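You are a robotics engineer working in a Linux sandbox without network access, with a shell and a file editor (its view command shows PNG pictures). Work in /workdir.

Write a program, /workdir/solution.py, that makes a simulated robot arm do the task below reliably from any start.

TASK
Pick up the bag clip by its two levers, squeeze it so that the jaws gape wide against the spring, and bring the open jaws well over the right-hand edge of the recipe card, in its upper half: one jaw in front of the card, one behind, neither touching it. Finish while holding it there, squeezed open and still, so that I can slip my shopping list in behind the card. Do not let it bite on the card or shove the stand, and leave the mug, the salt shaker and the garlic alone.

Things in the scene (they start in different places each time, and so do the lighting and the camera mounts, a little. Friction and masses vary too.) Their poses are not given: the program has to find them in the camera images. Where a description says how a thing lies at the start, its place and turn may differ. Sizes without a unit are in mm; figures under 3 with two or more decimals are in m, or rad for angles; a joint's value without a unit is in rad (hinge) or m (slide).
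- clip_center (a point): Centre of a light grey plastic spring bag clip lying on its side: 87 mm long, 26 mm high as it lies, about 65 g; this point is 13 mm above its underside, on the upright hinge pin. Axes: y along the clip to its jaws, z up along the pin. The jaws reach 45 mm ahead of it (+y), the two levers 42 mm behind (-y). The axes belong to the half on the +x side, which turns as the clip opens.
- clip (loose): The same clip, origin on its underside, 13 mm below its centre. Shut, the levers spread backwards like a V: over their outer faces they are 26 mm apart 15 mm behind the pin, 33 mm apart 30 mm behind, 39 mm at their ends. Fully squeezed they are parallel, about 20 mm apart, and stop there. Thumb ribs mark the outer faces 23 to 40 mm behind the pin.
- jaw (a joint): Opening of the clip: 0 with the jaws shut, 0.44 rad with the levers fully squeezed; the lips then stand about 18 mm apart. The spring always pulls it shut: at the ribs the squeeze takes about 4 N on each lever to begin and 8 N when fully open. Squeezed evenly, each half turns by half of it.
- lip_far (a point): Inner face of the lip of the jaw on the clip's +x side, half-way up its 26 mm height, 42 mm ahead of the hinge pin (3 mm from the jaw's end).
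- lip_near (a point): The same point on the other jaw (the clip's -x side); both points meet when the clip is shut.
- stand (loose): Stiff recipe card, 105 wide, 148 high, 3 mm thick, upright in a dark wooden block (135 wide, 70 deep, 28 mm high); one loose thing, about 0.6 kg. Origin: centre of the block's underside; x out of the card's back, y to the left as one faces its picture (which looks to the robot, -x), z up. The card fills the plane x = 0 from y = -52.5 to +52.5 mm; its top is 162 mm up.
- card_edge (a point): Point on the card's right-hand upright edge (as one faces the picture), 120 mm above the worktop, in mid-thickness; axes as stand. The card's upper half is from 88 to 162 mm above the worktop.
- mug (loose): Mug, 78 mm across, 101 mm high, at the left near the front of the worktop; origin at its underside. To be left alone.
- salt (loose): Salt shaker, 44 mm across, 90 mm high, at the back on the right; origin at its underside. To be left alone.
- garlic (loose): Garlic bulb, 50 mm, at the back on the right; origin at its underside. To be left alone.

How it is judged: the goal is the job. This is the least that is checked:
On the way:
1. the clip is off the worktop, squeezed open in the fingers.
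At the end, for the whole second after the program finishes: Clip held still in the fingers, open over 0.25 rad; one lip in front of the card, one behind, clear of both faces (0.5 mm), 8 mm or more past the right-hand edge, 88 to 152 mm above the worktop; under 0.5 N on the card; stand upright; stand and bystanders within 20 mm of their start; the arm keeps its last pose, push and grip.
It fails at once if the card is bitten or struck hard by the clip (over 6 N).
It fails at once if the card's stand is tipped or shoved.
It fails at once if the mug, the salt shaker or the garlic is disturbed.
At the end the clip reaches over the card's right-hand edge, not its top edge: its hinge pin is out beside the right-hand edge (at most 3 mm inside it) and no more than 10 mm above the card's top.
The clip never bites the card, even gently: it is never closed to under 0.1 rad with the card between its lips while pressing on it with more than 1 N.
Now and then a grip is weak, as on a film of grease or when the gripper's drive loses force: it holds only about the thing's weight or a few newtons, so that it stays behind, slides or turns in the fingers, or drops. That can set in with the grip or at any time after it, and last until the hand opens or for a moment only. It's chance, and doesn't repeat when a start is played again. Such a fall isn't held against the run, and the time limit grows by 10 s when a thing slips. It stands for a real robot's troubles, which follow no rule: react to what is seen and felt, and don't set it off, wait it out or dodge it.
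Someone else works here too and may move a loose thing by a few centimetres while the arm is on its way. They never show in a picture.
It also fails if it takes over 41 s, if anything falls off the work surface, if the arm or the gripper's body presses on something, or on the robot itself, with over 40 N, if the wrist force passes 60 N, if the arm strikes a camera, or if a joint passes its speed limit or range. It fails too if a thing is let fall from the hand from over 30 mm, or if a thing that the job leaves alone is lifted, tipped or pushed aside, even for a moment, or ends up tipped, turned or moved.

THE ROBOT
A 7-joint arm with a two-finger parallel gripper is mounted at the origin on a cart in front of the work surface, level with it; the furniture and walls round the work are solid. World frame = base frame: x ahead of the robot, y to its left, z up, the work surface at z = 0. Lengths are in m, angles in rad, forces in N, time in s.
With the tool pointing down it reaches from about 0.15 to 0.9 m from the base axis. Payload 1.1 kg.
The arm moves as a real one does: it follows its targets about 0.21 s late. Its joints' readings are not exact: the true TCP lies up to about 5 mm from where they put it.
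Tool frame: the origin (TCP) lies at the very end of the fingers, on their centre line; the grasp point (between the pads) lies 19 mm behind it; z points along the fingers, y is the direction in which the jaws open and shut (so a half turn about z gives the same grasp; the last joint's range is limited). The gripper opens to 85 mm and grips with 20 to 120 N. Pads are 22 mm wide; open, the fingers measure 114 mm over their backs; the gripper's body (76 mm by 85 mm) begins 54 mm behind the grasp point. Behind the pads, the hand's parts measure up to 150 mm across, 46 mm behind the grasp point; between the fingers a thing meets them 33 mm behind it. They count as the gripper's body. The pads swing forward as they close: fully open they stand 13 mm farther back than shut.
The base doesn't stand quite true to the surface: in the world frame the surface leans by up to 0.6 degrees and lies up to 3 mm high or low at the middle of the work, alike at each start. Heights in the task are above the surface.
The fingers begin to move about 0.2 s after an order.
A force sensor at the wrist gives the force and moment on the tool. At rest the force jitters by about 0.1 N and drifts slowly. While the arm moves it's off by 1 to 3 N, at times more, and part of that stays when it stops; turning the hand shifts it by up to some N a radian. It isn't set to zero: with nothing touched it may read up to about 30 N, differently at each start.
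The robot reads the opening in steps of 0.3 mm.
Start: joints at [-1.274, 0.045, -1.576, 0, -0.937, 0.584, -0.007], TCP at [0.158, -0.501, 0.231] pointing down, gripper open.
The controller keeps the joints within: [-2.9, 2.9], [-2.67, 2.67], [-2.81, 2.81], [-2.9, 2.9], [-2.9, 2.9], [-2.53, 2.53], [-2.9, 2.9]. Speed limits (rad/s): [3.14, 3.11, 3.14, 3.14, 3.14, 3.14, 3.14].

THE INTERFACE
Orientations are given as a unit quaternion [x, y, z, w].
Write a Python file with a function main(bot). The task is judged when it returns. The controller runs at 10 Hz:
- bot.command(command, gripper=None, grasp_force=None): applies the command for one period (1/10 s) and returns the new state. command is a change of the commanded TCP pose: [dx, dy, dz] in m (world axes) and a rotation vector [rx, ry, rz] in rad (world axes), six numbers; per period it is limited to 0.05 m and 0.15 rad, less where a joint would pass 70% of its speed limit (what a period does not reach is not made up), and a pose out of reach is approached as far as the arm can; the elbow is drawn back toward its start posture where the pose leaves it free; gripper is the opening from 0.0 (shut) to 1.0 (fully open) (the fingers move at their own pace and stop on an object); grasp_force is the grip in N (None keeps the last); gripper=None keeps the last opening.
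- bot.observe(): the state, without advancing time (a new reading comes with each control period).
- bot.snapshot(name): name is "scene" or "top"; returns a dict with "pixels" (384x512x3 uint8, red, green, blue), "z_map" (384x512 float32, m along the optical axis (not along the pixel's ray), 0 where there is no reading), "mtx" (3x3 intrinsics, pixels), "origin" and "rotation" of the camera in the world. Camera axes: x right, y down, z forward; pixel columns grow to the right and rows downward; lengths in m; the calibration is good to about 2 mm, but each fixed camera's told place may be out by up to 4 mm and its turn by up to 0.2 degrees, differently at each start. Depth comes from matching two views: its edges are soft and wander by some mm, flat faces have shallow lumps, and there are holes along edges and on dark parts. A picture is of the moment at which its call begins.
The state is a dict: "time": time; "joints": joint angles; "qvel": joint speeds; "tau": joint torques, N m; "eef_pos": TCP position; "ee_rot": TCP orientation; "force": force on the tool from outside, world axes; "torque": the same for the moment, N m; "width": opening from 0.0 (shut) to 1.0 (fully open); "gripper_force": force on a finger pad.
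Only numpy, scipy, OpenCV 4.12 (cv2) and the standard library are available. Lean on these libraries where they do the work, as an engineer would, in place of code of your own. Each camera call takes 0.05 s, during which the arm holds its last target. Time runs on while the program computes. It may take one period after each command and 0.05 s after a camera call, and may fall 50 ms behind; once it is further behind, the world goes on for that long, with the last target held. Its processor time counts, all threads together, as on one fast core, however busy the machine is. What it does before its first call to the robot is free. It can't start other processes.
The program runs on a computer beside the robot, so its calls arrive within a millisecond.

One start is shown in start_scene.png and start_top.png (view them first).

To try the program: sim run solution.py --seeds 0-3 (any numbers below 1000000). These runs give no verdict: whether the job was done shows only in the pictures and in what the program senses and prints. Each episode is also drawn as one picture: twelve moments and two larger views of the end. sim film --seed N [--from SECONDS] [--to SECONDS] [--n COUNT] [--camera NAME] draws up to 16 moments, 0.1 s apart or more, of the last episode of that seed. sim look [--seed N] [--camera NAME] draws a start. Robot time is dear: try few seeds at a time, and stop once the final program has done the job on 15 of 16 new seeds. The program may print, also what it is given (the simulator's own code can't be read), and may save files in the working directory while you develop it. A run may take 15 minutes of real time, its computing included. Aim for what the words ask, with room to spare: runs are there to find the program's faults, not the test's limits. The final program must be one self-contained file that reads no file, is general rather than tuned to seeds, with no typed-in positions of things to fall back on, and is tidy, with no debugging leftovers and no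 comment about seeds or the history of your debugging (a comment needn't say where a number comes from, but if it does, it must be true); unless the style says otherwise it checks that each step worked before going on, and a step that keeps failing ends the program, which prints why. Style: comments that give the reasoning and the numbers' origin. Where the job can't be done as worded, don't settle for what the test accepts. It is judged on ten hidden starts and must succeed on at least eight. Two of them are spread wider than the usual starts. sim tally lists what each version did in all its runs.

View /workdir/start_scene.png

View /workdir/start_top.png

```bash
cd /workdir; ls -la; sim --help; sim run --help; sim film --help; sim look --help; nproc; python3 -c "import matplotlib; print('mpl')"
```

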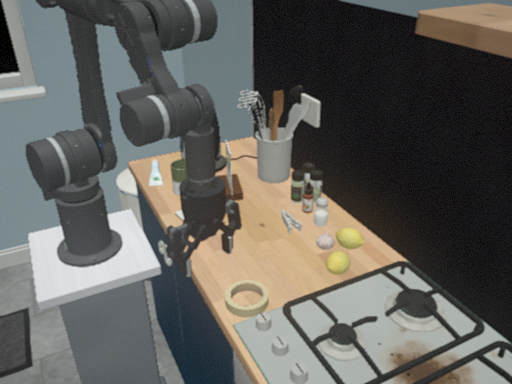

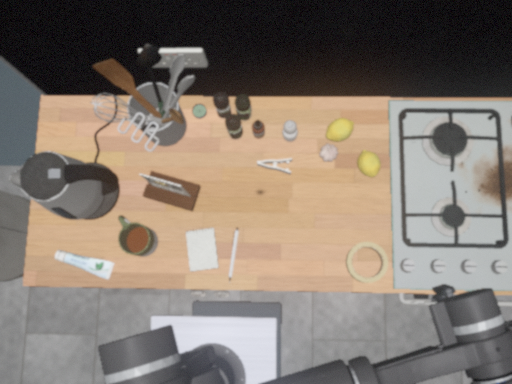

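```text
total 636
drwxr-xr-x  3 agent agent   4096 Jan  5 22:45 .
drwxr-xr-x 23 root  root    4096 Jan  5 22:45 ..
drwxr-xr-x  2 agent agent   4096 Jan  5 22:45 pics
-rw-r--r--  1 agent agent 340312 Jan  1  1970 start_scene.png
-rw-r--r--  1 agent agent 291833 Jan  1  1970 start_top.png
usage: sim [-h] {run,look,film,tally} ...

positional arguments:
  {run,look,film,tally}

options:
  -h, --help            show this help message and exit
usage: sim run [-h] [--seeds SEEDS] [--film] program

positional arguments:
  program

options:
  -h, --help     show this help message and exit
  --seeds SEEDS
  --film
usage: sim film [-h] [--seed SEED] [--from START] [--to STOP] [--n N]
                [--camera CAMERA]

options:
  -h, --help       show this help message and exit
  --seed SEED
  --from START
  --to STOP
  --n N
  --camera CAMERA
usage: sim look [-h] [--seed SEED] [--camera CAMERA]

options:
  -h, --help       show this help message and exit
  --seed SEED
  --camera CAMERA
4
Traceback (most recent call last):
  File "<string>", line 1, in <module>
    import matplotlib; print('mpl')
    ^^^^^^^^^^^^^^^^^
ModuleNotFoundError: No module named 'matplotlib'
```

```bash
cd /workdir; mkdir -p data; cat > grab.py <<'E'
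import numpy as np, pickle, time, os
def main(bot):
    s=bot.observe()
    d={'state':s,'top':[bot.snapshot('top') for _ in range(4)],'scene':[bot.snapshot('scene') for _ in range(4)]}
    n='data/g_%d.pkl'%(time.time_ns())
    pickle.dump(d,open(n,'wb'))
    print(n, s)
    for c in ('top','scene'): print({k:v for k,v in d[c][0].items() if k not in('pixels','z_map')})
E
time sim run grab.py --seeds 0-7; ls data pics; sim tally
```

```text
seed 0: ran (1.7 s)
  peaks (forces smoothed over 0.04 s; joint_speed as a share of its limit): {'wrist_N': 0.02, 'joint_speed': 0.0}
  printed:
    data/g_1799213779709931013.pkl {'time': 0.0, 'joints': array([-1.27350613e+00,  4.52012214e-02, -1.57652163e+00,  8.14611949e-05,
           -9.36929748e-01,  5.84371613e-01, -7.48058048e-03]), 'qvel': array([-0.00167673, -0.00075332, -0.00122353, -0.00044238,  0.00039153,
            0.00315193,  0.00011604]), 'tau': array([-2.00249014e-01, -2.98605880e+01,  2.13742565e+01, -6.95050331e-01,
            1.50560828e+00,  1.24876049e-02,  2.54433321e-02]), 'eef_pos': array([ 0.15744165, -0.50039795,  0.23059384]), 'ee_rot': array([ 8.06247467e-01, -5.91577981e-01, -5.49602604e-04, -4.60359700e-04]), 'force': array([  4.05223575,   7.7717431 , -13.0166069 ]), 'torque': array([ 0.25824153, -0.01118119,  0.07212672]), 'gripper_force': 0.0, 'width': 0.9983021077283372}
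    {'mtx': array([[537.06173459,   0.        , 257.61791703],
           [  0.        , 537.06173459, 189.48065016],
           [  0.        ,   0.        ,   1.        ]]), 'origin': array([ 0.22950538, -0.12861274,  1.38617179]), 'rotation': array([ 0.70390493, -0.7036152 ,  0.05233297, -0.08188261])}
    {'mtx': array([[469.18915548,   0.        , 262.09477681],
           [  0.        , 469.18915548, 192.38082996],
           [  0.        ,   0.        ,   1.        ]]), 'origin': array([-0.07278873, -1.16234377,  0.74052627]), 'rotation': array([ 0.83482484, -0.20502731,  0.11126745, -0.49864901])}
seed 1: ran (1.7 s)
  peaks (forces smoothed over 0.04 s; joint_speed as a share of its limit): {'wrist_N': 0.02, 'joint_speed': 0.0}
  printed:
    data/g_1799213779466100109.pkl {'time': 0.0, 'joints': array([-1.27349366e+00,  4.52126453e-02, -1.57653901e+00,  6.90532830e-05,
           -9.36926227e-01,  5.84404584e-01, -7.50521917e-03]), 'qvel': array([-0.00143415, -0.00013725,  0.00194142,  0.00099272,  0.00059976,
            0.00189274,  0.0005913 ]), 'tau': array([-1.96539939e-01, -2.98329889e+01,  2.13875244e+01, -6.62196767e-01,
            1.53019315e+00,  2.30875681e-02,  2.50112054e-02]), 'eef_pos': array([ 0.15743808, -0.50038144,  0.23057941]), 'ee_rot': array([ 8.06258609e-01, -5.91562760e-01, -5.76658226e-04, -4.72802432e-04]), 'force': array([ 1.15274015, -7.42090356, -3.35682849]), 'torque': array([ 0.02056441, -0.01164774,  0.01897759]), 'gripper_force': 0.0, 'width': 0.9983021077283372}
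    {'mtx': array([[537.06173459,   0.        , 257.61791703],
           [  0.        , 537.06173459, 189.48065016],
           [  0.        ,   0.        ,   1.        ]]), 'origin': array([ 0.23178052, -0.14006214,  1.38331119]), 'rotation': array([-0.6967536 ,  0.71232076, -0.04499509,  0.07147726])}
    {'mtx': array([[469.18915548,   0.        , 262.09477681],
           [  0.        , 469.18915548, 192.38082996],
           [  0.        ,   0.        ,   1.        ]]), 'origin': array([-0.05752374, -1.14453695,  0.74522181]), 'rotation': array([ 0.83655398, -0.19853749,  0.12152297, -0.49597628])}
seed 2: ran (1.7 s)
  peaks (forces smoothed over 0.04 s; joint_speed as a share of its limit): {'wrist_N': 0.02, 'joint_speed': 0.0}
  printed:
    data/g_1799213779479362158.pkl {'time': 0.0, 'joints': array([-1.27347688e+00,  4.52130720e-02, -1.57653100e+00,  8.02987652e-05,
           -9.36939789e-01,  5.84414585e-01, -7.49691176e-03]), 'qvel': array([ 1.01625580e-03,  5.24630353e-04,  1.14447196e-03, -1.65176466e-03,
            3.94980060e-04,  1.04629694e-03,  7.85167823e-05]), 'tau': array([-2.00746911e-01, -2.98583217e+01,  2.13462754e+01, -6.95351372e-01,
            1.51316933e+00,  1.43607122e-02, -4.40938808e-03]), 'eef_pos': array([ 0.15744937, -0.50037244,  0.2305822 ]), 'ee_rot': array([ 8.06260943e-01, -5.91559568e-01, -5.79711525e-04, -4.82070213e-04]), 'force': array([ -0.30312408,  -2.81806353, -11.17366023]), 'torque': array([ 0.0587324 , -0.16660507,  0.03932041]), 'gripper_force': 0.0, 'width': 0.9983021077283372}
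    {'mtx': array([[537.06173459,   0.        , 257.61791703],
           [  0.        , 537.06173459, 189.48065016],
           [  0.        ,   0.        ,   1.        ]]), 'origin': array([ 0.21606507, -0.14659489,  1.40981696]), 'rotation': array([-0.69224418,  0.71541362, -0.04783657,  0.08181085])}
    {'mtx': array([[469.18915548,   0.        , 262.09477681],
           [  0.        , 469.18915548, 192.38082996],
           [  0.        ,   0.        ,   1.        ]]), 'origin': array([-0.07690582, -1.16424115,  0.75106804]), 'rotation': array([ 0.83948691, -0.19357465,  0.12186067, -0.49289   ])}
seed 3: ran (1.7 s)
  peaks (forces smoothed over 0.04 s; joint_speed as a share of its limit): {'wrist_N': 0.02, 'joint_speed': 0.0}
  printed:
    data/g_1799213779486148813.pkl {'time': 0.0, 'joints': array([-1.27348897e+00,  4.52108291e-02, -1.57654345e+00,  7.88821638e-05,
           -9.36909450e-01,  5.84398016e-01, -7.49298107e-03]), 'qvel': array([ 0.00015034,  0.00085203, -0.00017704, -0.00126552, -0.00040872,
           -0.00037581, -0.00013781]), 'tau': array([ -0.1727267 , -29.84653599,  21.36068456,  -0.72055627,
             1.5124518 ,   0.03037988,   0.03077124]), 'eef_pos': array([ 0.15744639, -0.50038633,  0.23057921]), 'ee_rot': array([ 8.06256236e-01, -5.91566007e-01, -5.65419120e-04, -4.70539467e-04]), 'force': array([3.67191597e+00, 3.64371976e-04, 3.72460421e-01]), 'torque': array([-0.00499472, -0.05002087,  0.02593175]), 'gripper_force': 0.0, 'width': 0.9983021077283372}
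    {'mtx': array([[537.06173459,   0.        , 257.61791703],
           [  0.        , 537.06173459, 189.48065016],
           [  0.        ,   0.        ,   1.        ]]), 'origin': array([ 0.23158857, -0.14715163,  1.4052931 ]), 'rotation': array([-0.69850812,  0.7100155 , -0.0435623 ,  0.07788921])}
    {'mtx': array([[469.18915548,   0.        , 262.09477681],
           [  0.        , 469.18915548, 192.38082996],
           [  0.        ,   0.        ,   1.        ]]), 'origin': array([-0.06804017, -1.15301118,  0.75525059]), 'rotation': array([ 0.84069473, -0.17962557,  0.12465579, -0.49540687])}
seed 4: ran (1.7 s)
  peaks (forces smoothed over 0.04 s; joint_speed as a share of its limit): {'wrist_N': 0.02, 'joint_speed': 0.0}
  printed:
    data/g_1799213786217457628.pkl {'time': 0.0, 'joints': array([-1.27349073e+00,  4.52131701e-02, -1.57653452e+00,  8.88773575e-05,
           -9.36923627e-01,  5.84397166e-01, -7.52003161e-03]), 'qvel': array([-4.97477507e-04, -8.02949860e-04, -6.11247760e-04, -5.11470869e-05,
            2.27515823e-04,  3.01245898e-04, -1.42115969e-04]), 'tau': array([-1.90842518e-01, -2.98806578e+01,  2.13505990e+01, -6.90290030e-01,
            1.49989666e+00,  5.06942804e-02, -1.10952509e-02]), 'eef_pos': array([ 0.15744891, -0.50038366,  0.23058143]), 'ee_rot': array([ 8.06263569e-01, -5.91556008e-01, -5.65130680e-04, -4.76562865e-04]), 'force': array([-9.15572901, -0.77952907, -2.76155988]), 'torque': array([-0.03532139,  0.24829869,  0.07923115]), 'gripper_force': 0.0, 'width': 0.9983021077283372}
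    {'mtx': array([[537.06173459,   0.        , 257.61791703],
           [  0.        , 537.06173459, 189.48065016],
           [  0.        ,   0.        ,   1.        ]]), 'origin': array([ 0.23327756, -0.14057733,  1.38072561]), 'rotation': array([-0.69149065,  0.71570653, -0.05427415,  0.08160361])}
    {'mtx': array([[469.18915548,   0.        , 262.09477681],
           [  0.        , 469.18915548, 192.38082996],
           [  0.        ,   0.        ,   1.        ]]), 'origin': array([-0.06194657, -1.14093001,  0.76479189]), 'rotation': array([ 0.84356433, -0.19712948,  0.12074671, -0.48472613])}
seed 5: ran (1.7 s)
  peaks (forces smoothed over 0.04 s; joint_speed as a share of its limit): {'wrist_N': 0.02, 'joint_speed': 0.0}
  printed:
    data/g_1799213786244170407.pkl {'time': 0.0, 'joints': array([-1.27348804e+00,  4.51999526e-02, -1.57653776e+00,  5.98726971e-05,
           -9.36921259e-01,  5.84381503e-01, -7.52380709e-03]), 'qvel': array([-0.00083151, -0.00153677,  0.00065479, -0.00046824,  0.0003225 ,
           -0.00145869, -0.00110392]), 'tau': array([-1.79331029e-01, -2.98873611e+01,  2.13758939e+01, -7.33259940e-01,
            1.49491635e+00,  7.50653652e-03,  3.67060811e-02]), 'eef_pos': array([ 0.15744029, -0.50039147,  0.23058711]), 'ee_rot': array([ 8.06265921e-01, -5.91552821e-01, -5.62558111e-04, -4.56581378e-04]), 'force': array([ 1.77150044, -9.13860293, -1.78938174]), 'torque': array([-0.61787796, -0.06182792, -0.28361639]), 'gripper_force': 0.0, 'width': 0.9983021077283372}
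    {'mtx': array([[537.06173459,   0.        , 257.61791703],
           [  0.        , 537.06173459, 189.48065016],
           [  0.        ,   0.        ,   1.        ]]), 'origin': array([ 0.20576705, -0.14060848,  1.41129618]), 'rotation': array([-0.6954955 ,  0.71139897, -0.05528499,  0.08450493])}
    {'mtx': array([[469.18915548,   0.        , 262.09477681],
           [  0.        , 469.18915548, 192.38082996],
           [  0.        ,   0.        ,   1.        ]]), 'origin': array([-0.06876144, -1.13557162,  0.74384505]), 'rotation': array([ 0.83107   , -0.20620616,  0.12183724, -0.50195355])}
seed 6: ran (1.7 s)
  peaks (forces smoothed over 0.04 s; joint_speed as a share of its limit): {'wrist_N': 0.02, 'joint_speed': 0.0}
  printed:
    data/g_1799213786256376646.pkl {'time': 0.0, 'joints': array([-1.27350725e+00,  4.51979052e-02, -1.57653821e+00,  7.35344099e-05,
           -9.36943932e-01,  5.84412433e-01, -7.50223944e-03]), 'qvel': array([ 9.15127128e-05, -9.32814620e-04, -3.79040241e-04,  7.15566141e-05,
           -7.10804108e-05,  1.99895203e-04,  1.49831092e-05]), 'tau': array([-1.67437196e-01, -2.98344191e+01,  2.13754343e+01, -6.90099324e-01,
            1.48272104e+00,  2.85076098e-02,  5.74209716e-03]), 'eef_pos': array([ 0.15743047, -0.50037461,  0.23058627]), 'ee_rot': array([ 8.06253641e-01, -5.91569525e-01, -5.79330507e-04, -4.77590049e-04]), 'force': array([-4.04996215, 10.34753427,  1.15049174]), 'torque': array([ 0.32473896,  0.15954308, -0.29105229]), 'gripper_force': 0.0, 'width': 0.9983021077283372}
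    {'mtx': array([[537.06173459,   0.        , 257.61791703],
           [  0.        , 537.06173459, 189.48065016],
           [  0.        ,   0.        ,   1.        ]]), 'origin': array([ 0.21457741, -0.15904137,  1.40718216]), 'rotation': array([ 0.71109596, -0.69686963,  0.04757479, -0.08032367])}
    {'mtx': array([[469.18915548,   0.        , 262.09477681],
           [  0.        , 469.18915548, 192.38082996],
           [  0.        ,   0.        ,   1.        ]]), 'origin': array([-0.05589962, -1.13547246,  0.76696944]), 'rotation': array([ 0.8370228 , -0.20367108,  0.11494796, -0.49466947])}
seed 7: ran (1.7 s)
  peaks (forces smoothed over 0.04 s; joint_speed as a share of its limit): {'wrist_N': 0.02, 'joint_speed': 0.0}
  printed:
    data/g_1799213786188017897.pkl {'time': 0.0, 'joints': array([-1.27350268e+00,  4.52135953e-02, -1.57654086e+00,  5.50856890e-05,
           -9.36923526e-01,  5.84385540e-01, -7.50289467e-03]), 'qvel': array([ 5.72471836e-05,  7.93284791e-05,  1.51167488e-03, -1.39310330e-03,
            2.02581856e-04,  1.28253886e-03, -7.63330637e-04]), 'tau': array([-1.43618531e-01, -2.98774591e+01,  2.13295329e+01, -6.64559323e-01,
            1.49786742e+00, -1.71841708e-02,  2.74718028e-02]), 'eef_pos': array([ 0.15742988, -0.50039042,  0.23057827]), 'ee_rot': array([ 8.06255468e-01, -5.91567054e-01, -5.73230055e-04, -4.61551196e-04]), 'force': array([ 2.17572698, -7.26623534,  0.80261956]), 'torque': array([-0.17621566, -0.05628264, -0.06061152]), 'gripper_force': 0.0, 'width': 0.9983021077283372}
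    {'mtx': array([[537.06173459,   0.        , 257.61791703],
           [  0.        , 537.06173459, 189.48065016],
           [  0.        ,   0.        ,   1.        ]]), 'origin': array([ 0.23304945, -0.12878363,  1.37838731]), 'rotation': array([-0.69869895,  0.71034258, -0.05400015,  0.06570529])}
    {'mtx': array([[469.18915548,   0.        , 262.09477681],
           [  0.        , 469.18915548, 192.38082996],
           [  0.        ,   0.        ,   1.        ]]), 'origin': array([-0.08544565, -1.15737938,  0.73996679]), 'rotation': array([ 0.82884874, -0.2101117 ,  0.1251264 , -0.503196  ])}
8 run
data:
g_1799213779466100109.pkl
g_1799213779479362158.pkl
g_1799213779486148813.pkl
g_1799213779709931013.pkl
g_1799213786188017897.pkl
g_1799213786217457628.pkl
g_1799213786244170407.pkl
g_1799213786256376646.pkl

pics:
version 1, grab.py: 8 runs, on seeds 0-7; peak wrist force 0 N, highest fall 0 mm, largest shift of a thing to be left alone 0 mm
The program as it stands hasn't run.

real	0m16.171s
user	0m0.026s
sys	0m0.013s
```

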